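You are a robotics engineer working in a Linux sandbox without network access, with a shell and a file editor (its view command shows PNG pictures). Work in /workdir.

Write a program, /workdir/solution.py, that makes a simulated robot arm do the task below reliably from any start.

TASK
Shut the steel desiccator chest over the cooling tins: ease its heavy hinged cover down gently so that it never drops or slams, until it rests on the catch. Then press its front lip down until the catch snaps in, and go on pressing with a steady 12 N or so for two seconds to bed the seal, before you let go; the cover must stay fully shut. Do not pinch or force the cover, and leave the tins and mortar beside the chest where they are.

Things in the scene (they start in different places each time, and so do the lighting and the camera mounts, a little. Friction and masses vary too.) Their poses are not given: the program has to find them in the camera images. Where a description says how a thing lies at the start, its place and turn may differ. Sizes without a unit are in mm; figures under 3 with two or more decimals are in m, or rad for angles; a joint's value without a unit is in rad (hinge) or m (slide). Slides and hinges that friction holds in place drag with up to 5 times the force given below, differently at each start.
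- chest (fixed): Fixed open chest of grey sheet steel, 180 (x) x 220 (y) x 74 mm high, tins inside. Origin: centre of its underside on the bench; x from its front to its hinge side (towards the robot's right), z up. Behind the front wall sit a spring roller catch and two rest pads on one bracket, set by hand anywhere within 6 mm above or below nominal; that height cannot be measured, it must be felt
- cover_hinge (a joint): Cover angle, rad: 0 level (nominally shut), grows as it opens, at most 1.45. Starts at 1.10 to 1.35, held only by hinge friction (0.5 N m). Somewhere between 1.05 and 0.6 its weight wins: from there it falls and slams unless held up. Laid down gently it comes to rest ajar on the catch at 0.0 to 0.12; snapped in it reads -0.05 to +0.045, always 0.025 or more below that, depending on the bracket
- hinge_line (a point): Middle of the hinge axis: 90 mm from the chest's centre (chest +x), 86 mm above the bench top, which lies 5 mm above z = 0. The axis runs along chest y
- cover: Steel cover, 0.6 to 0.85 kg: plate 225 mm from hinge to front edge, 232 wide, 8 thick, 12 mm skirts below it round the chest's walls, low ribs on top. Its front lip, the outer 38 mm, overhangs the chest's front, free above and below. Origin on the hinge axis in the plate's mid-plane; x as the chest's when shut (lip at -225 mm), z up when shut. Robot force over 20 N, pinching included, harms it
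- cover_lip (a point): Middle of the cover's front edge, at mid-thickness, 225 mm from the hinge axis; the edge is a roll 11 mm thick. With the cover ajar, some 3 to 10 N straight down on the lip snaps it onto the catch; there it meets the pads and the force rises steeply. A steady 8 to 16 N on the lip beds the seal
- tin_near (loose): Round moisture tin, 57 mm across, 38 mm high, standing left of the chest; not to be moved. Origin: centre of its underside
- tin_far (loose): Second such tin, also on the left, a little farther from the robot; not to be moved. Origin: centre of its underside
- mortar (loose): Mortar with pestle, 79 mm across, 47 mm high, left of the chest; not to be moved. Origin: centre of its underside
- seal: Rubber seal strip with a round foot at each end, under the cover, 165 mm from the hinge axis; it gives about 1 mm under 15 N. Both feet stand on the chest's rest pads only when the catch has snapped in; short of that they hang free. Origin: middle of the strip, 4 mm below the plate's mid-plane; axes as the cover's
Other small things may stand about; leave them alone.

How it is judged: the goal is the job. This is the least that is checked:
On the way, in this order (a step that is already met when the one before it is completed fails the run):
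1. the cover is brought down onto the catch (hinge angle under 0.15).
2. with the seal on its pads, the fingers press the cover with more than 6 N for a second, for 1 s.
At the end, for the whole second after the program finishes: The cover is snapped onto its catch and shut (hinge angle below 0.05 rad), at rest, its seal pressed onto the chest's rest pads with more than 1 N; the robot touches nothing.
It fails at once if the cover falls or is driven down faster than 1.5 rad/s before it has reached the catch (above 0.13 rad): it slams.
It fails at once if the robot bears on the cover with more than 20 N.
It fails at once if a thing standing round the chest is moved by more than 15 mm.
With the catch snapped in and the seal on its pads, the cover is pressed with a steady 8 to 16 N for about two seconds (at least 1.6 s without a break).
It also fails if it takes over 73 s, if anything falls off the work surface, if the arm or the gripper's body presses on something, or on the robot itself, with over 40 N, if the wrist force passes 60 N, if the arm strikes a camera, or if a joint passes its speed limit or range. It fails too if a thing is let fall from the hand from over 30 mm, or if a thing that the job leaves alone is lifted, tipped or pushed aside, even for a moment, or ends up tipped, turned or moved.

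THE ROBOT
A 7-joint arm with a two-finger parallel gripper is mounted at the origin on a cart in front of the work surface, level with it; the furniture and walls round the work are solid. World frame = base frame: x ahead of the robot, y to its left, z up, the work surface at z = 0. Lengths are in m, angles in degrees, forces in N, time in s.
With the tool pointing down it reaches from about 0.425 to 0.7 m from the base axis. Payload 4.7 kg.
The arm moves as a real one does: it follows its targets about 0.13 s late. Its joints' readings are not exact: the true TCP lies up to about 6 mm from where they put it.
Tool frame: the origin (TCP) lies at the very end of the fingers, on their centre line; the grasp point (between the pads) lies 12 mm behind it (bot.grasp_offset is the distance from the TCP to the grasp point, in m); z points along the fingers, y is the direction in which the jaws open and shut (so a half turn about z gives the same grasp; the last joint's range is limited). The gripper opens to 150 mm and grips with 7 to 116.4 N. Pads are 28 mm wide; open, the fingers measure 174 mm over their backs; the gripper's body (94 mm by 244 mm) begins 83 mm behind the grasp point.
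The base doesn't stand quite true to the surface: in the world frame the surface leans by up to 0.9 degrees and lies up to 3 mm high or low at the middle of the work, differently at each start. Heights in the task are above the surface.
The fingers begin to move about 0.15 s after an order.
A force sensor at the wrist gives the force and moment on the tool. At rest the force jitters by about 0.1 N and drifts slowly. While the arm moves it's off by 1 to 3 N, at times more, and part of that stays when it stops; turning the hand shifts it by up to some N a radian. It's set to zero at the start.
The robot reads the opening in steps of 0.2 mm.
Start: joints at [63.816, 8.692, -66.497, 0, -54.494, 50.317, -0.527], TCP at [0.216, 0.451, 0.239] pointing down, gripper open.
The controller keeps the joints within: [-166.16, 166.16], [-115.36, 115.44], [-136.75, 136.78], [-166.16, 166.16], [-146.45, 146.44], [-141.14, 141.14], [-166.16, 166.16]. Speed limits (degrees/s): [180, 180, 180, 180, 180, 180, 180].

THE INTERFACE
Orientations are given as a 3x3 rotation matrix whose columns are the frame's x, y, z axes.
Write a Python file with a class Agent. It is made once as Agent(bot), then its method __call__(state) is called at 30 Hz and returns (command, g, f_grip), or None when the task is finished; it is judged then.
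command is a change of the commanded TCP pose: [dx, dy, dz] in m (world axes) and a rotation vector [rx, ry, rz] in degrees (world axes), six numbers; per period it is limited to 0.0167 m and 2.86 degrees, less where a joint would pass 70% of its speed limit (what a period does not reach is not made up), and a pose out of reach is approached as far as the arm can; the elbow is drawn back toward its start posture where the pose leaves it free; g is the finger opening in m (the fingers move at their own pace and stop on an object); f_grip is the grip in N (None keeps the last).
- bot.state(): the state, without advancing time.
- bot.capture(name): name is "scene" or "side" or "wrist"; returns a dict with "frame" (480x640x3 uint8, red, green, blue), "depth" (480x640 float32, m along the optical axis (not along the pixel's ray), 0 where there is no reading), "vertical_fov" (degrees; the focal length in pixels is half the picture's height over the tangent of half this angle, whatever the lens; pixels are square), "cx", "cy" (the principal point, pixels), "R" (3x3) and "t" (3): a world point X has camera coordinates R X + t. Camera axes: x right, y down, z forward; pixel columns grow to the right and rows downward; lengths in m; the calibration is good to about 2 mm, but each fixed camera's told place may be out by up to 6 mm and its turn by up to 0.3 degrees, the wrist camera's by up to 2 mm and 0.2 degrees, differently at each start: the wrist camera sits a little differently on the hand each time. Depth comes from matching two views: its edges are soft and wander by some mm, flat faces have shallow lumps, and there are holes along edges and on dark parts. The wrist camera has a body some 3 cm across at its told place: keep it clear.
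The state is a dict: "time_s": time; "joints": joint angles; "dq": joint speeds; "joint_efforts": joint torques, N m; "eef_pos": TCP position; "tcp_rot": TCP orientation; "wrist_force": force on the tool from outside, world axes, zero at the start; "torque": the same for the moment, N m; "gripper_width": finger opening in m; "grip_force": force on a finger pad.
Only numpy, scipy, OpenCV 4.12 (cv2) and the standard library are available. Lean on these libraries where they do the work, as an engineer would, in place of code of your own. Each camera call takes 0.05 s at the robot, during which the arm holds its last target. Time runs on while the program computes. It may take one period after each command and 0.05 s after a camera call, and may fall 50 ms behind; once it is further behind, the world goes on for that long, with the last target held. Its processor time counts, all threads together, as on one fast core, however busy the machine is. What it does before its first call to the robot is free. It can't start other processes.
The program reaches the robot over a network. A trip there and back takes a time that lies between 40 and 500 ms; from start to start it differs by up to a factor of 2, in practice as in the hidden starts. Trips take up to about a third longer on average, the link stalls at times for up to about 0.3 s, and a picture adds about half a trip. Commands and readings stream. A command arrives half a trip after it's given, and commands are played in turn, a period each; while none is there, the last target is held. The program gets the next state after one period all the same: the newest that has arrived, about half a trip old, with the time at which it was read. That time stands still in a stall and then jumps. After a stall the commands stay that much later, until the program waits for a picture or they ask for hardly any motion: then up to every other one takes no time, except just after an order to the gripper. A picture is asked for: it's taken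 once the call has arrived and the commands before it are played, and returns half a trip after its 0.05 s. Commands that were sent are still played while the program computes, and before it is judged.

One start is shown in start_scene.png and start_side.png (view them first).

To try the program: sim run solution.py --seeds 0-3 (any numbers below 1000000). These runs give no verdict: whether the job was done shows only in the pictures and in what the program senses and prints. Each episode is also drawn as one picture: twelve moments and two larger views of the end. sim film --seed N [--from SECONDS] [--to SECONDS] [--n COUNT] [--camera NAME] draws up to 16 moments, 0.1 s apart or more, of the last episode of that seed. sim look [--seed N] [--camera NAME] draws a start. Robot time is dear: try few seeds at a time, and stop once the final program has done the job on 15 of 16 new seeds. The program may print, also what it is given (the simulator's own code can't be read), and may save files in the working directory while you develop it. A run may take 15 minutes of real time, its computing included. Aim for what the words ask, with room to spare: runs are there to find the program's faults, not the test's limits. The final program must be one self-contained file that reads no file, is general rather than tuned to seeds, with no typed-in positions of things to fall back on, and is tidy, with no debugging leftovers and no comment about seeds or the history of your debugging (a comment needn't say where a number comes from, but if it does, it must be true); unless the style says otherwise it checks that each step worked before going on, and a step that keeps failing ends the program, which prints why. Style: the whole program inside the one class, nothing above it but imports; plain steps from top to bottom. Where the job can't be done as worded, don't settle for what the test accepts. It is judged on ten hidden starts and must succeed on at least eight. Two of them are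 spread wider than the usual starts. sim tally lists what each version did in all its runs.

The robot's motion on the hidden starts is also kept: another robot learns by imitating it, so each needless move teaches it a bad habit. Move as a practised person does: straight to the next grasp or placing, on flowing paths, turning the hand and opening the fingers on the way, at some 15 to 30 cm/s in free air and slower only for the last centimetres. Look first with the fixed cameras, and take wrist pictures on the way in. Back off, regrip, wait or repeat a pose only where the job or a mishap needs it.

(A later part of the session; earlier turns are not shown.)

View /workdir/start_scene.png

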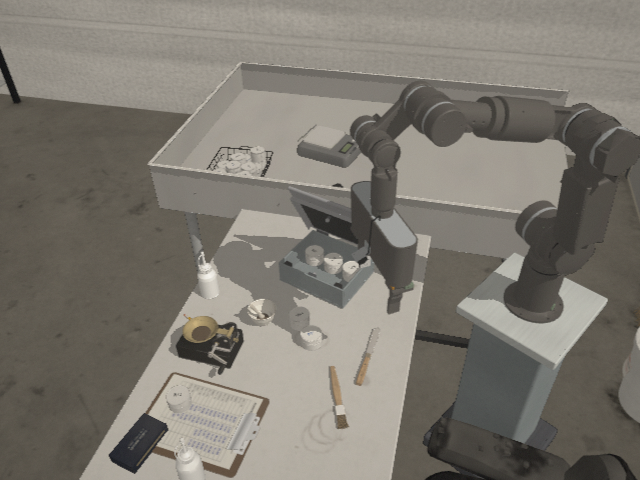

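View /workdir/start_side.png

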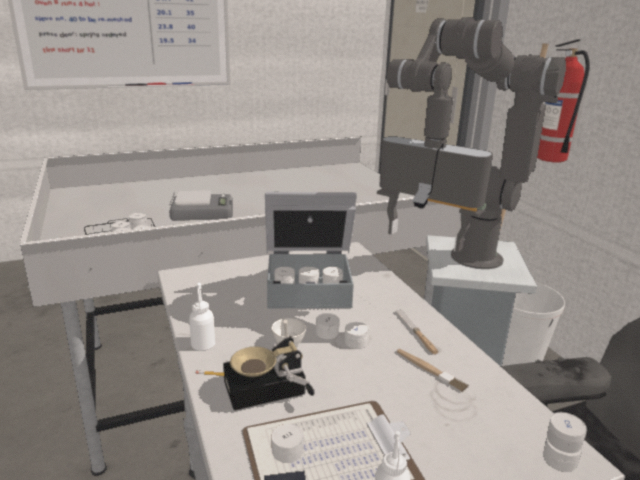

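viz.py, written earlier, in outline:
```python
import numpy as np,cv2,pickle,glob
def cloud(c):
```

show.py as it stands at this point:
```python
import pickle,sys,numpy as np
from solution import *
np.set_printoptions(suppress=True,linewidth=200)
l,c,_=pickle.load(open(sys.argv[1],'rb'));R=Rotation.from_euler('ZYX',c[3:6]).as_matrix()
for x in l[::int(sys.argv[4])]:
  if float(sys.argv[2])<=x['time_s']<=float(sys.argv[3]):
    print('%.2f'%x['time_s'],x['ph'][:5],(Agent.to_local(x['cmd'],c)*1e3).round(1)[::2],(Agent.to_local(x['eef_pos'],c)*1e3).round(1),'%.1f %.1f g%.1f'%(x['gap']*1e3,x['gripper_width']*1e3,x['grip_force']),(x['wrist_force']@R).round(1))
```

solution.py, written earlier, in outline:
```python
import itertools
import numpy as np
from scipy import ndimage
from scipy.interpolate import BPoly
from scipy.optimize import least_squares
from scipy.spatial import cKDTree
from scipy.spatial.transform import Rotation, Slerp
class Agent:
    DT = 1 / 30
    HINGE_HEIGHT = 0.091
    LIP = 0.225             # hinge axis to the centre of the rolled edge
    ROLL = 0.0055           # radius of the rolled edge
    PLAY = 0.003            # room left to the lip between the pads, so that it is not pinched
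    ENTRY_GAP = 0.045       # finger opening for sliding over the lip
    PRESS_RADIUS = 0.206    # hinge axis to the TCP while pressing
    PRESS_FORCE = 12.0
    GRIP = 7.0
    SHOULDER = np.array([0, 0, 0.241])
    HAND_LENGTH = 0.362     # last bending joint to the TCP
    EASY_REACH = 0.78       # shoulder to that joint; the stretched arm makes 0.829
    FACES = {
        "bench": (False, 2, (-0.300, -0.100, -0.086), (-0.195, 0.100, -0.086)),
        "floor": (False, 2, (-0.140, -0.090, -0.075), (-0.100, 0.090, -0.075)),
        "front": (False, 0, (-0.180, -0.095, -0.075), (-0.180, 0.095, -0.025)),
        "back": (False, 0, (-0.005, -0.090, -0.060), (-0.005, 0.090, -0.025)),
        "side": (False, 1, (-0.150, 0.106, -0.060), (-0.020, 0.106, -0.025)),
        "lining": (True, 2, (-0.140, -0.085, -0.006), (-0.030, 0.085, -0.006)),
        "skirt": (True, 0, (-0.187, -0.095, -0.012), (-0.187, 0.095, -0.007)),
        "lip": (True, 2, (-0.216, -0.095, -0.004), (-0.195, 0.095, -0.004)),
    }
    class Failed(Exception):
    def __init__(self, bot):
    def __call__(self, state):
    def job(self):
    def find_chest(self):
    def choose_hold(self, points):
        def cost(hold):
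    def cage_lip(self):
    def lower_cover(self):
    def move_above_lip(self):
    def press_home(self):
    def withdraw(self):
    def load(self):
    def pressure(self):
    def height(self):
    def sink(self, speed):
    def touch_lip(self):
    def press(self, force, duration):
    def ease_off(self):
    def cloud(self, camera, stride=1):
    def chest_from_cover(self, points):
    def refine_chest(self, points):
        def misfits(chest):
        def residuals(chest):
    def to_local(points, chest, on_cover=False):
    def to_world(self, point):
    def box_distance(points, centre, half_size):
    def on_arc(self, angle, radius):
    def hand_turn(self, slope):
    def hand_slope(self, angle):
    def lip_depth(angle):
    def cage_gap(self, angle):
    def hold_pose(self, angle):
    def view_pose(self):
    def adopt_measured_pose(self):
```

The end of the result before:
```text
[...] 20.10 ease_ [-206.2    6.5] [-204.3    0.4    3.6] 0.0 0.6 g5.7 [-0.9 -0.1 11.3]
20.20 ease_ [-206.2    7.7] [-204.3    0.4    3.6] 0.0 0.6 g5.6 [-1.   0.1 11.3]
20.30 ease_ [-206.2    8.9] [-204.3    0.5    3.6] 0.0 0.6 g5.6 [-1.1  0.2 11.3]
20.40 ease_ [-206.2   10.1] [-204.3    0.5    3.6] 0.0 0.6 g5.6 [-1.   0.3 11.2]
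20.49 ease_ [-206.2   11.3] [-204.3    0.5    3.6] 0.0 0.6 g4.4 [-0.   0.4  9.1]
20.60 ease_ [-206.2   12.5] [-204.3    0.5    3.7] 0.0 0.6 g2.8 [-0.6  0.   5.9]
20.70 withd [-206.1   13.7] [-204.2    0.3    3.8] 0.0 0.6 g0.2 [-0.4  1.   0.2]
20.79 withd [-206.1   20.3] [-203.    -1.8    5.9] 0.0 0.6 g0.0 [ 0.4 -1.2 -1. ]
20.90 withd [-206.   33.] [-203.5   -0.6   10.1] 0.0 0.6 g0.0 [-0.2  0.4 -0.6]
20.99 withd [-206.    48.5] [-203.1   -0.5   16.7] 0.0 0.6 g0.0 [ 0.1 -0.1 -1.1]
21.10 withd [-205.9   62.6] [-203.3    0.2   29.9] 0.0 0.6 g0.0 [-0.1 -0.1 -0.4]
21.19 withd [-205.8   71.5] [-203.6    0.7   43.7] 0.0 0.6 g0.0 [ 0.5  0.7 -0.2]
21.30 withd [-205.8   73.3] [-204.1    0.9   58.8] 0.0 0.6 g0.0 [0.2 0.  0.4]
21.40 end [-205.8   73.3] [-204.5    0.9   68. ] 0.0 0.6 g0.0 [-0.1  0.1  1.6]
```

View /workdir/pics/film_9_3.png

```bash
cd /workdir; sim film --seed 3 --from 5.8 --to 8.4 --n 12 --camera wrist
```

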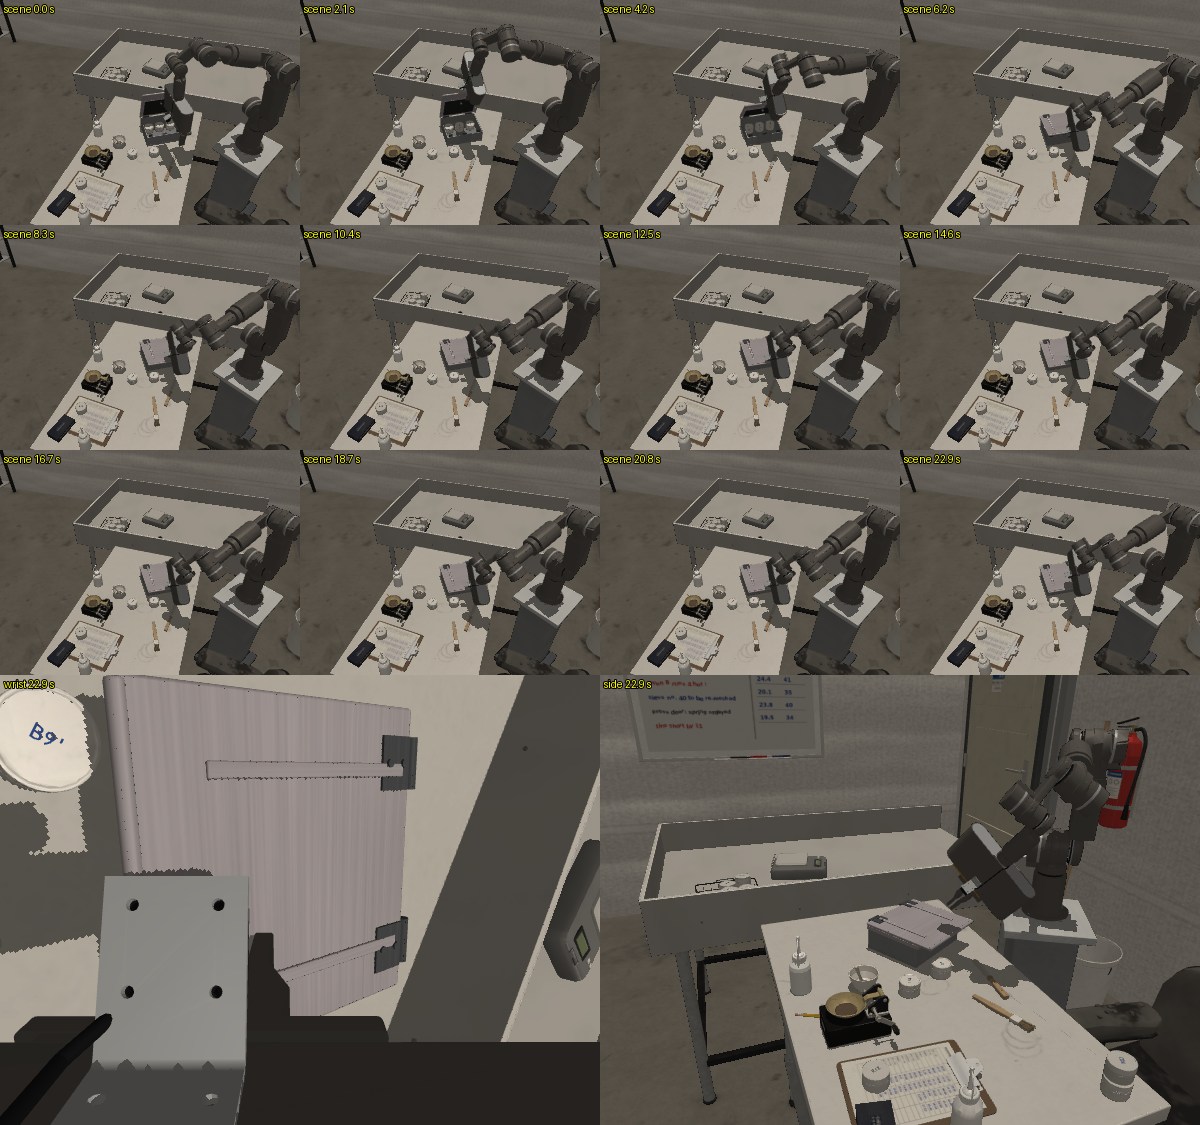

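```text
picture: /workdir/pics/part_0_3.png
```

View /workdir/pics/part_0_3.png

```bash
cd /workdir; cat > v5.py <<'E'
from viz import *
from solution import *
l,c,cl=pickle.load(open('data/r_504_264.pkl','rb'));c[6]=-.022
Q=Agent.to_local(cl[-1],c,True);Q=Q[abs(Q[:,2])<.02]
C=cv2.applyColorMap((Q[:,2]/.012*255).clip(0,255).astype(np.uint8)[:,None],cv2.COLORMAP_JET)[:,0]
cv2.imwrite('a.png',cv2.resize(plot(Q,C,0,1,(-.25,.05),(-.15,.15),1000),None,fx=3,fy=3,interpolation=0))
E
python3 v5.py; sim run dev.py --seeds 0,2; for f in $(ls -t data/r_*|head -2); do echo $f; python3 show.py $f 3 40 7; done
```

View /workdir/a.png

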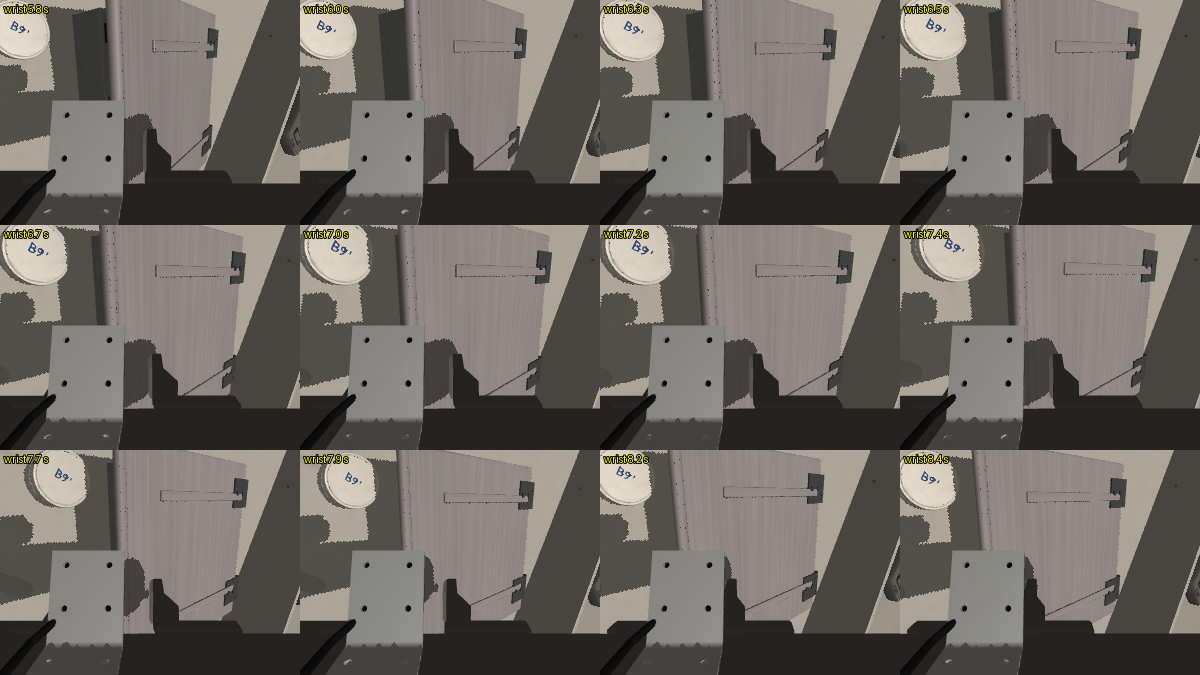

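```text
seed 0: ran (41.35 s, 0.06 s of it while the program computed)
  peaks (forces smoothed over 0.04 s; joint_speed as a share of its limit): {'wrist_N': 18.41, 'joint_speed': 0.17}
  printed:
    chest [ 0.575  0.115  0.088 -1.213  0.004 -0.009  1.204] d [ 0.002 -0.01  -0.003  0.051  0.004 -0.009 -0.029] True hold [ 0. 50.  0.]
    Stopped: the catch does not snap in
    data/r_575_115.pkl cage_l 0.0s F4.9 g2.5 h190.0 | lower_ 4.2s F9.8 g3.8 h5.1 | move_a 8.0s F6.2 g2.1 h44.7 | touch_ 9.1s F2.7 g0.0 h18.2 | press 11.8s F12.1 g5.6 h16.5 | ease_o 15.1s F12.2 g5.6 h16.8 | press 16.4s F13.3 g6.1 h16.1 | ease_o 23.6s F13.0 g6.0 h16.6 | press 25.2s F15.7 g7.2 h15.4 | ease_o 38.9s F14.5 g6.6 h16.3 | end 40.0s F1.6 g0.4 h16.4 ang -0.089
seed 2: ran (21.47 s, 0.06 s of it while the program computed)
  peaks (forces smoothed over 0.04 s; joint_speed as a share of its limit): {'wrist_N': 11.63, 'joint_speed': 0.2}
  printed:
    chest [ 6.040e-01  1.820e-01  8.500e-02 -1.282e+00  2.000e-03 -1.000e-03
      1.337e+00] d [-0.008 -0.009 -0.006  0.03   0.002 -0.001 -0.017] True hold [-0.075 50.     0.   ]
    The cover is shut and its seal bedded.
    data/r_604_182.pkl cage_l 0.0s F5.1 g0.0 h197.7 | lower_ 3.9s F6.3 g0.9 h2.5 | move_a 8.1s F6.3 g2.7 h43.8 | touch_ 9.1s F1.0 g0.6 h19.9 | press 11.6s F11.6 g5.6 h7.9 | ease_o 18.0s F11.7 g5.6 h8.5 | withdr 19.2s F1.9 g0.2 h66.4 | end 19.9s F0.5 g0.0 h70.0 ang -0.008
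seed 0 drawn, picture: /workdir/pics/film_11_0.png
seed 2 drawn, picture: /workdir/pics/film_11_2.png
2 run
data/r_575_115.pkl
3.21 cage_ [-112.4  240.7] [-146.    11.3  244. ] 45.0 45.1 g0.0 [0.7 1.1 2.6]
3.45 cage_ [-85.2 219.5] [-113.8    5.6  241.8] 45.0 45.1 g0.0 [0.8 1.2 4.1]
3.68 cage_ [-73.8 196.4] [-84.1   2.  223.2] 14.0 45.1 g0.0 [1.3 1.4 3.3]
3.92 cage_ [-71.  189.1] [-66.6   0.6 199.8] 14.0 45.1 g0.0 [1.1 1.5 2.1]
4.15 cage_ [-71.  189.1] [-69.7   0.6 190. ] 14.0 15.9 g0.0 [2.1 1.1 3.1]
4.38 lower [-75.2 187.1] [-73.2   0.6 189.3] 14.0 13.9 g0.0 [1.4 1.  2.8]
4.61 lower [-89.5 180.7] [-69.9  -0.1 189.1] 14.0 13.9 g0.0 [2.2 1.4 3. ]
4.85 lower [-106.7  171. ] [-85.1   0.9 183.4] 14.2 13.9 g0.9 [2.4 0.7 4.7]
5.08 lower [-123.   159.7] [-103.6    1.6  173. ] 15.0 14.1 g0.6 [1.7 0.5 3.8]
5.32 lower [-138.3  146.6] [-121.4    1.9  161.1] 17.2 14.7 g0.5 [1.9 2.5 2.8]
5.55 lower [-152.1  131.6] [-141.2   -0.2  147.2] 20.2 16.2 g0.3 [1.3 1.8 3.6]
5.78 lower [-164.6  115.6] [-150.9   -0.6  133.5] 23.3 19.1 g0.2 [1.3 1.8 3.6]
6.02 lower [-175.8   98.9] [-161.    -0.1  118.5] 26.7 22.2 g0.0 [0.9 1.5 3.3]
6.25 lower [-185.3   81.1] [-173.7    0.4  100.4] 30.2 25.6 g0.0 [-0.3  1.3  0.6]
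6.48 lower [-192.6   62.4] [-183.6    0.5   82.6] 34.2 29.0 g0.5 [1.5 1.  2. ]
6.71 lower [-197.2   44.6] [-191.     0.5   64.5] 38.2 32.7 g0.2 [1.  2.  2.6]
6.95 lower [-199.3   31.3] [-196.1    0.5   46. ] 41.2 36.9 g0.4 [1.  1.4 2.1]
7.17 lower [-200.8   21.8] [-198.4    0.5   32.8] 43.0 40.3 g0.3 [0.6 1.4 2. ]
7.42 lower [-201.8   14. ] [-199.9    0.6   22.9] 44.5 42.4 g0.0 [0.8 1.3 3. ]
7.65 lower [-202.4    6.5] [-201.     0.5   14.7] 45.9 43.9 g0.0 [1.1 1.3 2.8]
7.88 lower [-202.6    0.7] [-201.8    0.6    9.3] 46.1 45.5 g3.8 [-2.3  0.3 11.8]
8.11 move_ [-204.8   -1.2] [-202.7    0.7    2. ] 46.1 46.0 g0.7 [-0.4  1.4  4.4]
8.34 move_ [-223.2   10.2] [-202.7   -0.1   -2.5] 46.1 46.0 g0.0 [1.4 1.5 4.3]
8.58 move_ [-224.2   41.3] [-213.8    0.7    7.3] 0.0 46.0 g0.0 [2.2 1.9 1.4]
8.81 move_ [-206.8   43.4] [-233.2   -0.9   30.2] 0.0 46.0 g0.0 [-4.2 -0.4  0.8]
9.05 move_ [-206.   41.] [-211.     0.9   46.1] 0.0 8.2 g0.0 [1.6 0.8 3.1]
9.28 touch [-206.   39.] [-202.9    1.1   41.5] 0.0 0.6 g0.0 [0.6 1.3 2.5]
9.45 touch [-206.    37.3] [-207.2    0.1   40.1] 0.0 0.6 g0.0 [1.  1.5 2.8]
9.75 touch [-206.   35.] [-205.2    0.4   38.3] 0.0 0.6 g0.0 [1.4 1.4 2.8]
9.97 touch [-206.    32.7] [-205.3    0.5   37.1] 0.0 0.6 g0.0 [1.  1.2 2.9]
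10.22 touch [-206.    30.3] [-205.8    0.5   35.7] 0.0 0.6 g0.0 [1.  1.3 2.9]
10.43 touch [-205.9   28. ] [-206.2    0.7   32.5] 0.0 0.6 g0.0 [0.6 1.4 2.8]
10.68 touch [-205.9   25.7] [-205.2    0.7   28.9] 0.0 0.6 g0.0 [1.1 1.5 3.1]
10.92 touch [-205.9   23.3] [-205.1    0.7   26.2] 0.0 0.6 g0.0 [1.1 1.6 2.9]
11.15 touch [-205.9   21. ] [-205.2    0.6   23.8] 0.0 0.6 g0.0 [1.  1.3 2.7]
11.38 touch [-205.9   18.7] [-205.2    0.6   21.5] 0.0 0.6 g0.0 [1.2 1.2 2.7]
11.62 touch [-205.9   16.3] [-205.2    0.7   19.1] 0.0 0.6 g0.0 [1.  1.3 2.9]
11.85 press [-205.9   15. ] [-205.2    0.7   17.7] 0.0 0.6 g2.4 [0.  0.9 7.9]
12.08 press [-205.9   14.7] [-205.2    0.7   17.1] 0.0 0.6 g4.0 [-1.6  0.3 10.9]
12.32 press [-205.9   14.4] [-205.2    0.7   17. ] 0.0 0.6 g4.3 [-1.6  0.  11.5]
12.54 press [-205.9   14.2] [-205.2    0.7   16.9] 0.0 0.6 g4.6 [-1.9 -0.4 12.1]
12.77 press [-205.9   14.1] [-205.2    0.7   16.8] 0.0 0.6 g4.8 [-1.9 -0.6 12.6]
13.02 press [-205.9   13.9] [-205.2    0.7   16.7] 0.0 0.6 g5.0 [-2.  -0.6 13. ]
13.25 press [-205.9   13.8] [-205.2    0.7   16.7] 0.0 0.6 g5.1 [-2.1 -0.7 13.3]
13.48 press [-205.9   13.7] [-205.2    0.7   16.6] 0.0 0.6 g5.2 [-2.3 -0.8 13.3]
13.72 press [-205.9   13.6] [-205.2    0.7   16.6] 0.0 0.6 g5.3 [-2.3 -0.8 13.5]
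13.94 press [-205.9   13.5] [-205.2    0.7   16.6] 0.0 0.6 g5.4 [-2.4 -0.7 13.7]
14.18 press [-205.9   13.5] [-205.2    0.7   16.5] 0.0 0.6 g5.4 [-2.4 -0.6 13.9]
14.41 press [-205.9   13.4] [-205.2    0.7   16.5] 0.0 0.6 g5.5 [-2.5 -0.7 14. ]
14.65 press [-205.9   13.4] [-205.2    0.7   16.5] 0.0 0.6 g5.5 [-2.5 -0.7 14. ]
14.88 press [-205.9   13.3] [-205.2    0.7   16.5] 0.0 0.6 g5.6 [-2.5 -0.7 14. ]
15.11 ease_ [-205.9   14.1] [-205.2    0.7   16.5] 0.0 0.6 g5.6 [-2.6 -0.5 14. ]
15.35 ease_ [-205.9   16.9] [-205.2    0.7   16.4] 0.0 0.6 g5.6 [-2.5 -0.7 14.3]
15.58 ease_ [-205.9   19.7] [-205.2    0.7   16.4] 0.0 0.6 g5.6 [-2.4 -0.5 14.1]
15.81 ease_ [-205.9   22.5] [-205.2    0.7   16.4] 0.0 0.6 g5.5 [-2.3 -0.3 13.9]
16.04 ease_ [-205.9   25.3] [-205.2    0.7   16.5] 0.0 0.6 g4.2 [-1.8  1.3 11.6]
16.28 ease_ [-205.9   28.1] [-205.2    0.7   16.7] 0.0 0.6 g1.1 [-0.3  2.1  4.8]
16.52 press [-205.9   27.8] [-204.7   -1.    21. ] 0.0 0.6 g0.0 [0.6 1.5 3. ]
16.74 press [-205.9   26.8] [-205.5   -0.1   25.4] 0.0 0.6 g0.0 [1.  1.4 2.7]
16.98 press [-205.9   25.8] [-205.1    0.4   26.3] 0.0 0.6 g0.0 [1.2 1.4 2.7]
17.22 press [-205.9   24.8] [-205.     0.4   26.4] 0.0 0.6 g0.0 [1.1 1.4 2.6]
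17.44 press [-205.9   23.9] [-205.     0.4   26.4] 0.0 0.6 g0.0 [1.2 1.4 2.6]
17.68 press [-205.9   22.9] [-205.3    1.    26.2] 0.0 0.6 g0.0 [0.9 1.4 2.5]
17.92 press [-205.9   21.9] [-205.4    1.5   25.6] 0.0 0.6 g0.0 [0.8 1.5 3. ]
18.15 press [-205.9   20.9] [-205.     1.1   24.1] 0.0 0.6 g0.0 [1.  1.6 2.7]
18.38 press [-205.9   19.9] [-204.8    1.    22. ] 0.0 0.6 g0.0 [1.  1.8 3. ]
18.62 press [-205.9   19. ] [-204.7    1.    20.5] 0.0 0.6 g0.0 [0.9 1.4 3. ]
18.84 press [-205.9   18. ] [-204.7    1.    19.5] 0.0 0.6 g0.0 [0.9 1.3 2.7]
19.07 press [-205.9   17. ] [-204.9    1.    18.6] 0.0 0.6 g0.0 [1.3 1.4 2.8]
19.32 press [-205.9   16.1] [-205.3    0.7   17.2] 0.0 0.6 g0.0 [1.1 1.5 2.7]
19.55 press [-205.9   15.2] [-205.3    0.7   17. ] 0.0 0.6 g1.7 [0.5 1.1 6.1]
19.77 press [-205.9   14.6] [-205.3    0.7   16.9] 0.0 0.6 g3.2 [-0.4  0.9  9.3]
20.02 press [-205.9   14.2] [-205.3    0.7   16.9] 0.0 0.6 g4.1 [-1.   0.7 11.1]
20.25 press [-205.9   13.8] [-205.3    0.7   16.7] 0.0 0.6 g4.6 [-1.4  0.5 12.2]
20.48 press [-205.9   13.5] [-205.3    0.7   16.6] 0.0 0.6 g5.0 [-1.6  0.3 12.9]
20.72 press [-205.9   13.3] [-205.3    0.7   16.5] 0.0 0.6 g5.3 [-1.9  0.2 13.5]
20.95 press [-205.9   13.1] [-205.3    0.7   16.4] 0.0 0.6 g5.5 [-2.1  0.2 14.1]
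21.18 press [-205.9   12.9] [-205.3    0.7   16.3] 0.0 0.6 g5.7 [-2.4  0.  14.5]
21.40 press [-205.9   12.8] [-205.2    0.7   16.2] 0.0 0.6 g5.9 [-2.5  0.  14.9]
21.65 press [-205.9   12.7] [-205.3    0.7   16.2] 0.0 0.6 g6.1 [-2.7 -0.  15.2]
21.88 press [-205.9   12.7] [-205.3    0.7   16.1] 0.0 0.6 g6.1 [-2.6 -0.2 15.5]
22.12 press [-205.9   12.8] [-205.3    0.7   16.1] 0.0 0.6 g6.1 [-2.5 -0.1 15.3]
22.34 press [-205.9   12.8] [-205.3    0.7   16.1] 0.0 0.6 g6.1 [-2.6  0.  15.2]
22.57 press [-205.9   12.8] [-205.3    0.7   16.1] 0.0 0.6 g6.1 [-2.7 -0.2 15.2]
22.82 press [-205.9   12.8] [-205.3    0.7   16.1] 0.0 0.6 g6.1 [-2.7  0.  15. ]
23.05 press [-205.9   12.9] [-205.3    0.7   16.1] 0.0 0.6 g6.1 [-2.6 -0.2 15.2]
23.28 press [-205.9   12.9] [-205.3    0.7   16.1] 0.0 0.6 g6.0 [-2.5 -0.2 15.1]
23.52 press [-205.9   12.9] [-205.3    0.7   16.1] 0.0 0.6 g6.0 [-2.7 -0.2 15. ]
23.75 ease_ [-205.9   14.9] [-205.3    0.7   16.1] 0.0 0.6 g6.0 [-2.7 -0.3 14.9]
23.98 ease_ [-205.9   17.3] [-205.3    0.7   16.1] 0.0 0.6 g6.0 [-2.5 -0.2 14.9]
24.06 ease_ [-205.9   18.5] [-205.3    0.7   16.1] 0.0 0.6 g6.0 [-2.5 -0.1 14.8]
24.44 ease_ [-205.9   20.5] [-205.3    0.7   16.1] 0.0 0.6 g5.9 [-2.4  0.1 14.8]
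24.68 ease_ [-205.9   23.3] [-205.3    0.7   16.1] 0.0 0.6 g5.4 [-2.6  1.3 13.8]
24.91 ease_ [-205.9   26.1] [-205.3    0.7   16.1] 0.0 0.6 g4.1 [-1.7  2.2 11.3]
25.13 ease_ [-206.    28.9] [-205.3    0.7   16.4] 0.0 0.6 g1.3 [0.3 2.7 5.4]
25.38 press [-206.    28.9] [-204.6   -1.3   20.2] 0.0 0.6 g0.0 [1.3 1.3 2.6]
25.61 press [-205.9   27.8] [-206.    -0.1   26.9] 0.0 0.6 g0.0 [1.1 1.5 2.9]
25.85 press [-205.9   26.8] [-205.4    0.3   27.8] 0.0 0.6 g0.0 [1.2 1.5 2.9]
26.08 press [-205.9   25.7] [-205.4    0.4   27.9] 0.0 0.6 g0.0 [0.9 1.3 2.9]
26.32 press [-205.9   24.6] [-205.3    0.4   27.9] 0.0 0.6 g0.0 [1.1 1.4 2.8]
26.55 press [-205.9   23.5] [-205.6    1.    27.6] 0.0 0.6 g0.0 [1.2 1.3 2.7]
26.78 press [-205.9   22.4] [-205.3    0.9   26.2] 0.0 0.6 g0.0 [1.5 1.  2.8]
26.92 press [-205.9   21.7] [-205.3    1.2   25.3] 0.0 0.6 g0.0 [1.  1.4 2.7]
27.24 press [-205.9   21. ] [-205.1    0.9   22.9] 0.0 0.6 g0.0 [0.8 1.6 3. ]
27.47 press [-205.9   20. ] [-205.     0.9   21.7] 0.0 0.6 g0.0 [0.8 1.6 3. ]
27.72 press [-205.9   18.9] [-204.9    1.    20.4] 0.0 0.6 g0.0 [0.9 1.5 2.8]
27.95 press [-205.9   17.8] [-204.9    1.    19.4] 0.0 0.6 g0.0 [1.  1.3 3.1]
28.18 press [-205.9   16.7] [-205.4    0.7   17.9] 0.0 0.6 g0.0 [0.9 1.4 2.9]
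28.41 press [-205.9   15.7] [-205.4    0.6   16.9] 0.0 0.6 g0.5 [0.8 1.5 3.6]
28.42 press [-205.9   15.5] [-205.4    0.6   16.9] 0.0 0.6 g0.8 [0.5 1.4 4.4]
28.88 press [-205.9   14.7] [-205.4    0.6   16.8] 0.0 0.6 g1.9 [0.  1.4 6.9]
29.12 press [-205.9   14. ] [-205.4    0.6   16.7] 0.0 0.6 g3.3 [-0.7  0.8  9.6]
29.34 press [-205.9   13.5] [-205.4    0.6   16.6] 0.0 0.6 g4.2 [-1.5  0.4 11.8]
29.57 press [-205.9   13.1] [-205.4    0.6   16.4] 0.0 0.6 g4.9 [-1.7  0.4 12.8]
29.82 press [-205.9   12.7] [-205.4    0.6   16.3] 0.0 0.6 g5.3 [-2.1 -0.2 13.6]
30.05 press [-205.9   12.5] [-205.4    0.6   16. ] 0.0 0.6 g6.0 [-2.8  0.  14.9]
30.15 press [-205.9   12.4] [-205.4    0.6   16. ] 0.0 0.6 g6.1 [-2.6 -0.3 15.2]
30.50 press [-205.9   12.2] [-205.4    0.6   15.9] 0.0 0.6 g6.2 [-2.8 -0.2 15.4]
30.75 press [-205.9   12. ] [-205.4    0.6   15.9] 0.0 0.6 g6.3 [-3.  -0.3 15.7]
30.98 press [-205.9   11.8] [-205.4    0.6   15.8] 0.0 0.6 g6.4 [-3.  -0.2 15.9]
31.22 press [-205.9   11.7] [-205.4    0.6   15.8] 0.0 0.6 g6.5 [-3.1 -0.2 16.1]
31.44 press [-205.9   11.5] [-205.4    0.6   15.8] 0.0 0.6 g6.6 [-3.3 -0.2 16.3]
31.68 press [-205.9   11.5] [-205.4    0.6   15.5] 0.0 0.6 g7.1 [-3.8 -0.1 17.3]
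31.82 press [-205.9   11.7] [-205.4    0.6   15.5] 0.0 0.6 g7.2 [-3.7  0.1 17.6]
32.14 press [-205.9   11.8] [-205.4    0.6   15.5] 0.0 0.6 g7.2 [-3.7  0.  17.5]
32.37 press [-205.9   12. ] [-205.4    0.6   15.5] 0.0 0.6 g7.2 [-3.9 -0.1 17.4]
32.62 press [-205.9   12.2] [-205.4    0.6   15.5] 0.0 0.6 g7.1 [-3.7  0.1 17.3]
32.84 press [-205.9   12.4] [-205.4    0.6   15.5] 0.0 0.6 g7.1 [-3.8  0.1 17.2]
33.08 press [-205.9   12.5] [-205.4    0.6   15.5] 0.0 0.6 g7.1 [-3.7  0.1 17.3]
33.32 press [-205.9   12.7] [-205.4    0.6   15.5] 0.0 0.6 g7.1 [-3.6 -0.  17.4]
33.55 press [-205.9   12.9] [-205.4    0.6   15.5] 0.0 0.6 g7.0 [-3.7  0.1 17.2]
33.78 press [-205.9   13.1] [-205.4    0.6   15.5] 0.0 0.6 g7.0 [-3.8  0.1 17. ]
34.02 press [-205.9   13.2] [-205.4    0.6   15.5] 0.0 0.6 g7.0 [-3.8 -0.  17.1]
34.24 press [-205.9   13.4] [-205.4    0.6   15.5] 0.0 0.6 g7.0 [-3.7  0.2 17.2]
34.48 press [-205.9   13.6] [-205.4    0.6   15.5] 0.0 0.6 g7.0 [-3.7  0.2 17. ]
34.71 press [-205.9   13.7] [-205.4    0.6   15.5] 0.0 0.6 g6.9 [-3.6  0.1 17. ]
34.94 press [-205.9   13.9] [-205.4    0.6   15.5] 0.0 0.6 g6.9 [-3.7  0.2 16.9]
35.17 press [-205.9   14. ] [-205.4    0.6   15.5] 0.0 0.6 g6.9 [-3.6  0.2 16.9]
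35.42 press [-205.9   14.2] [-205.4    0.6   15.5] 0.0 0.6 g6.9 [-3.7  0.1 16.9]
35.65 press [-205.9   14.3] [-205.4    0.6   15.5] 0.0 0.6 g6.9 [-3.6  0.1 16.9]
35.88 press [-205.9   14.5] [-205.4    0.6   15.5] 0.0 0.6 g6.8 [-3.6  0.1 16.7]
36.12 press [-205.9   14.6] [-205.4    0.6   15.5] 0.0 0.6 g6.8 [-3.6  0.2 16.8]
36.35 press [-205.9   14.8] [-205.4    0.6   15.4] 0.0 0.6 g6.8 [-3.5  0.1 16.8]
36.58 press [-205.9   14.9] [-205.4    0.6   15.4] 0.0 0.6 g6.8 [-3.6  0.2 16.8]
36.82 press [-205.9   15. ] [-205.4    0.6   15.4] 0.0 0.6 g6.8 [-3.5  0.2 16.6]
37.05 press [-205.9   15.2] [-205.4    0.6   15.4] 0.0 0.6 g6.7 [-3.6  0.2 16.7]
37.28 press [-205.9   15.3] [-205.4    0.6   15.4] 0.0 0.6 g6.7 [-3.7  0.2 16.5]
37.52 press [-205.9   15.4] [-205.4    0.6   15.4] 0.0 0.6 g6.7 [-3.6  0.1 16.6]
37.75 press [-205.9   15.5] [-205.4    0.6   15.4] 0.0 0.6 g6.7 [-3.4  0.2 16.5]
37.98 press [-205.9   15.7] [-205.4    0.7   15.4] 0.0 0.6 g6.7 [-3.4  0.1 16.6]
38.20 press [-205.9   15.8] [-205.4    0.7   15.4] 0.0 0.6 g6.7 [-3.4  0.1 16.6]
38.45 press [-205.9   15.9] [-205.4    0.7   15.4] 0.0 0.6 g6.6 [-3.6  0.1 16.4]
38.67 press [-205.9   16. ] [-205.4    0.7   15.4] 0.0 0.6 g6.6 [-3.5  0.1 16.4]
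38.92 ease_ [-205.9   16.5] [-205.4    0.7   15.4] 0.0 0.6 g6.6 [-3.5  0.1 16.4]
39.15 ease_ [-205.9   19.3] [-205.4    0.7   15.4] 0.0 0.6 g6.6 [-3.7  0.1 16.3]
39.38 ease_ [-205.9   22.1] [-205.4    0.7   15.4] 0.0 0.6 g6.0 [-3.4  1.7 15.1]
39.61 ease_ [-205.9   24.9] [-205.4    0.7   15.5] 0.0 0.6 g3.6 [-1.7  2.3 10.2]
39.85 ease_ [-205.9   27.7] [-205.4    0.6   16. ] 0.0 0.6 g1.3 [0.4 2.7 5.6]
data/r_604_182.pkl
3.07 cage_ [-61.3 238.3] [-94.8 -66.5 255.7] 45.0 45.1 g0.0 [-0.6 -0.7  0.7]
3.30 cage_ [-48.7 210.6] [-64.  -71.7 239. ] 45.0 45.1 g0.0 [ 1.1 -0.7  0.8]
3.52 cage_ [-45.3 197.1] [-45.1 -73.  213.3] 14.0 45.1 g0.0 [ 1.8 -0.1  0. ]
3.76 cage_ [-45.3 196.9] [-44.  -74.1 198.7] 14.0 19.3 g0.0 [ 0.3 -0.7 -0.2]
4.00 lower [-47.4 196.2] [-46.7 -74.7 197.1] 14.0 13.9 g0.0 [ 0.  -0.3  0.3]
4.23 lower [-59.5 192.7] [-48.1 -75.  197.7] 14.0 13.9 g0.0 [ 1.2 -1.1  0.5]
4.47 lower [-77.9 186. ] [-59.3 -76.1 190.7] 14.0 13.9 g0.6 [ 0.8 -0.4  1.4]
4.70 lower [-96.1 178.2] [-77.8 -77.4 183.1] 14.1 13.9 g0.4 [1.3 0.2 1.3]
4.93 lower [-113.6  168.5] [-95.9 -78.1 175. ] 14.4 13.9 g0.2 [ 0.6 -0.8  0. ]
5.17 lower [-130.   156.8] [-113.8  -77.6  165.7] 15.6 14.1 g0.0 [ 0.5 -1.  -0.2]
5.40 lower [-144.6  142.6] [-135.4  -76.7  155.6] 18.2 15.1 g0.0 [-0.7 -0.3  0.3]
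5.63 lower [-157.2  126.4] [-147.8  -75.6  142.2] 21.3 17.4 g0.5 [-1.4 -1.1  0.6]
5.87 lower [-169.   109.9] [-156.9  -74.1  127.8] 24.5 20.4 g0.5 [-0.1 -1.3  0.2]
6.09 lower [-179.2   92.5] [-168.2  -75.2  111.3] 27.9 23.5 g0.5 [-0.4 -0.  -0.7]
6.33 lower [-187.6   74.3] [-179.9  -75.3   93.1] 31.6 26.9 g0.5 [-0.5 -0.7 -1.2]
6.57 lower [-193.3   55.2] [-189.9  -73.6   76.3] 35.7 30.6 g0.6 [-0.3 -0.5 -1.4]
6.80 lower [-196.1   38.9] [-195.7  -73.1   56.3] 39.5 34.6 g0.9 [-1.2  1.6 -1.2]
7.03 lower [-197.3   27.1] [-198.3  -73.4   39.1] 41.9 38.4 g0.9 [-1.   0.6 -1.2]
7.27 lower [-198.6   18.7] [-199.3  -73.9   27.2] 43.5 41.4 g0.8 [-0.3  0.3 -0.9]
7.50 lower [-199.5   11.1] [-200.   -74.7   18.7] 45.0 43.0 g0.8 [-0.5  0.6 -1.4]
7.73 lower [-200.4    3.9] [-199.3  -76.7   11.6] 46.1 44.5 g0.0 [-0.2 -0.  -0.2]
7.97 lower [-200.8   -0.7] [-201.3  -75.6    4.1] 46.1 46.0 g0.0 [ 0.1 -0.6  0.5]
8.20 move_ [-207.3   -0.6] [-201.7  -75.3    0.8] 46.1 46.2 g2.7 [-1.2 -1.3  6.1]
8.43 move_ [-225.3   18. ] [-202.9  -75.4   -4.1] 46.1 46.2 g0.3 [ 1.8 -1.4 -0.5]
8.67 move_ [-218.3   46.9] [-224.5  -76.1   13.3] 0.0 46.0 g0.0 [-0.5  0.5 -0.6]
8.90 move_ [-206.1   41.3] [-222.3  -74.9   40.1] 0.0 38.6 g0.0 [-1.4  1.7  0.3]
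9.12 touch [-206.    40.3] [-207.8  -74.4   41.7] 0.0 1.7 g0.0 [ 0.7 -0.5 -0.6]
9.37 touch [-206.   38.] [-203.1  -73.1   40.3] 0.0 0.6 g0.0 [-0.4 -0.6  0.4]
9.59 touch [-206.    35.7] [-206.3  -74.5   38.6] 0.0 0.6 g0.0 [ 0.2 -0.6  0.3]
9.83 touch [-206.   34.] [-209.1  -75.6   37.3] 0.0 0.6 g0.0 [ 0.1 -0.4  0.3]
10.07 touch [-206.    31.7] [-210.8  -76.5   35.8] 0.0 0.6 g0.0 [-0.3 -0.8  0.5]
10.30 touch [-206.    29.3] [-208.   -75.5   34.1] 0.0 0.6 g0.0 [ 0.4 -0.6  0.2]
10.53 touch [-206.   27.] [-207.4  -74.8   31.1] 0.0 0.6 g0.0 [-0.1 -0.5  0.1]
10.77 touch [-206.    24.7] [-207.2  -74.9   27.7] 0.0 0.6 g0.0 [ 0.1 -0.4  0.3]
11.00 touch [-206.    22.3] [-207.3  -74.9   25.2] 0.0 0.6 g0.0 [ 0.  -0.4  0.4]
11.23 touch [-206.   20.] [-207.3  -74.9   22.8] 0.0 0.6 g0.0 [-0.1 -0.6  0.4]
11.47 touch [-205.9   17.7] [-207.3  -74.9   20.4] 0.0 0.6 g0.0 [ 0.  -0.5  0.4]
11.70 press [-205.9   16.5] [-207.3  -74.9   18.2] 0.0 0.6 g0.1 [-0.1 -0.3  0.6]
11.93 press [-205.9   15.6] [-207.3  -75.1   16.2] 0.0 0.6 g0.0 [-0.  -0.3  0.6]
12.17 press [-205.9   14.8] [-207.5  -74.8   15.4] 0.0 0.6 g0.0 [-0.4 -0.2  0.2]
12.40 press [-205.9   13.9] [-207.4  -74.7   14.5] 0.0 0.6 g0.0 [-0.1 -0.4  0.5]
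12.63 press [-205.9   13.1] [-207.2  -74.6   13.7] 0.0 0.6 g0.0 [ 0.2 -0.5  0.4]
12.87 press [-205.9   12.2] [-207.2  -74.6   12.9] 0.0 0.6 g0.0 [-0.2 -0.5  0.7]
13.10 press [-205.9   11.4] [-207.2  -74.6   12. ] 0.0 0.6 g0.0 [-0.1 -0.4  0.5]
13.33 press [-205.9   10.6] [-207.3  -74.6   11.2] 0.0 0.6 g0.0 [-0.  -0.6  0.5]
13.57 press [-205.9    9.7] [-207.3  -74.6   10.3] 0.0 0.6 g0.0 [-0.2 -0.7  0.4]
13.80 press [-205.9    8.9] [-207.3  -74.6    9.5] 0.0 0.6 g0.0 [ 0.1 -0.5  0.4]
14.03 press [-205.9    8.1] [-207.3  -74.6    9.2] 0.0 0.6 g1.7 [-0.9 -0.5  3.2]
14.27 press [-205.9    7.6] [-207.2  -74.6    9. ] 0.0 0.6 g3.0 [-2.1 -0.7  6.3]
14.50 press [-205.9    7.2] [-207.2  -74.6    8.7] 0.0 0.6 g3.5 [-2.3 -1.   7.3]
14.73 press [-205.9    6.9] [-207.2  -74.6    8.6] 0.0 0.6 g3.9 [-2.8 -1.1  8.2]
14.97 press [-205.9    6.6] [-207.2  -74.6    8.5] 0.0 0.6 g4.2 [-3.  -1.3  8.8]
15.20 press [-205.9    6.4] [-207.2  -74.6    8.4] 0.0 0.6 g4.5 [-3.3 -1.3  9.3]
15.43 press [-205.9    6.2] [-207.2  -74.6    8.3] 0.0 0.6 g4.7 [-3.5 -1.4  9.8]
15.67 press [-205.9    6. ] [-207.2  -74.6    8.2] 0.0 0.6 g4.9 [-3.7 -1.4 10.3]
15.90 press [-205.9    5.9] [-207.2  -74.6    8.1] 0.0 0.6 g5.1 [-3.9 -1.6 10.5]
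16.13 press [-205.9    5.8] [-207.2  -74.6    8.1] 0.0 0.6 g5.2 [-3.9 -1.7 10.8]
16.37 press [-205.9    5.7] [-207.2  -74.6    8. ] 0.0 0.6 g5.3 [-4.  -1.8 11.2]
16.60 press [-205.9    5.6] [-207.3  -74.6    7.9] 0.0 0.6 g5.6 [-2.9 -1.  11.6]
16.79 press [-205.9    5.5] [-207.3  -74.6    7.9] 0.0 0.6 g5.5 [-2.8 -1.  11.4]
17.07 press [-205.9    5.5] [-207.2  -74.6    7.9] 0.0 0.6 g5.5 [-3.1 -1.1 11.2]
17.30 press [-205.9    5.4] [-207.2  -74.6    7.9] 0.0 0.6 g5.5 [-3.  -1.2 11.3]
17.52 press [-205.9    5.3] [-207.2  -74.6    7.9] 0.0 0.6 g5.5 [-3.  -1.2 11.1]
17.77 press [-205.9    5.2] [-207.2  -74.6    7.9] 0.0 0.6 g5.4 [-2.9 -1.  11.1]
18.00 ease_ [-205.9    5.6] [-207.2  -74.6    7.9] 0.0 0.6 g5.6 [-3.  -1.4 11.5]
18.23 ease_ [-205.9    8.4] [-207.2  -74.6    7.9] 0.0 0.6 g5.6 [-3.3 -1.2 11.6]
18.47 ease_ [-205.9   11.2] [-207.2  -74.6    7.9] 0.0 0.6 g5.4 [-3.8 -0.4 11.5]
18.70 ease_ [-205.9   14. ] [-207.2  -74.6    7.9] 0.0 0.6 g5.3 [-3.8  0.  11.1]
18.93 ease_ [-205.9   16.8] [-207.3  -74.6    7.9] 0.0 0.6 g4.3 [-2.6  0.7  8.8]
19.17 ease_ [-205.9   17.6] [-207.3  -74.6    8.3] 0.0 0.6 g1.6 [-0.6  1.1  3.7]
19.40 withd [-206.   33.] [-205.2  -78.1   12. ] 0.0 0.6 g0.0 [-0.7  0.4 -0.7]
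19.62 withd [-206.1   67.3] [-206.3  -76.    26.6] 0.0 0.6 g0.0 [ 0.7 -0.3 -1.3]
19.87 withd [-206.1   78. ] [-207.4  -74.6   62.3] 0.0 0.6 g0.0 [-0.5 -0.6  0.8]
```

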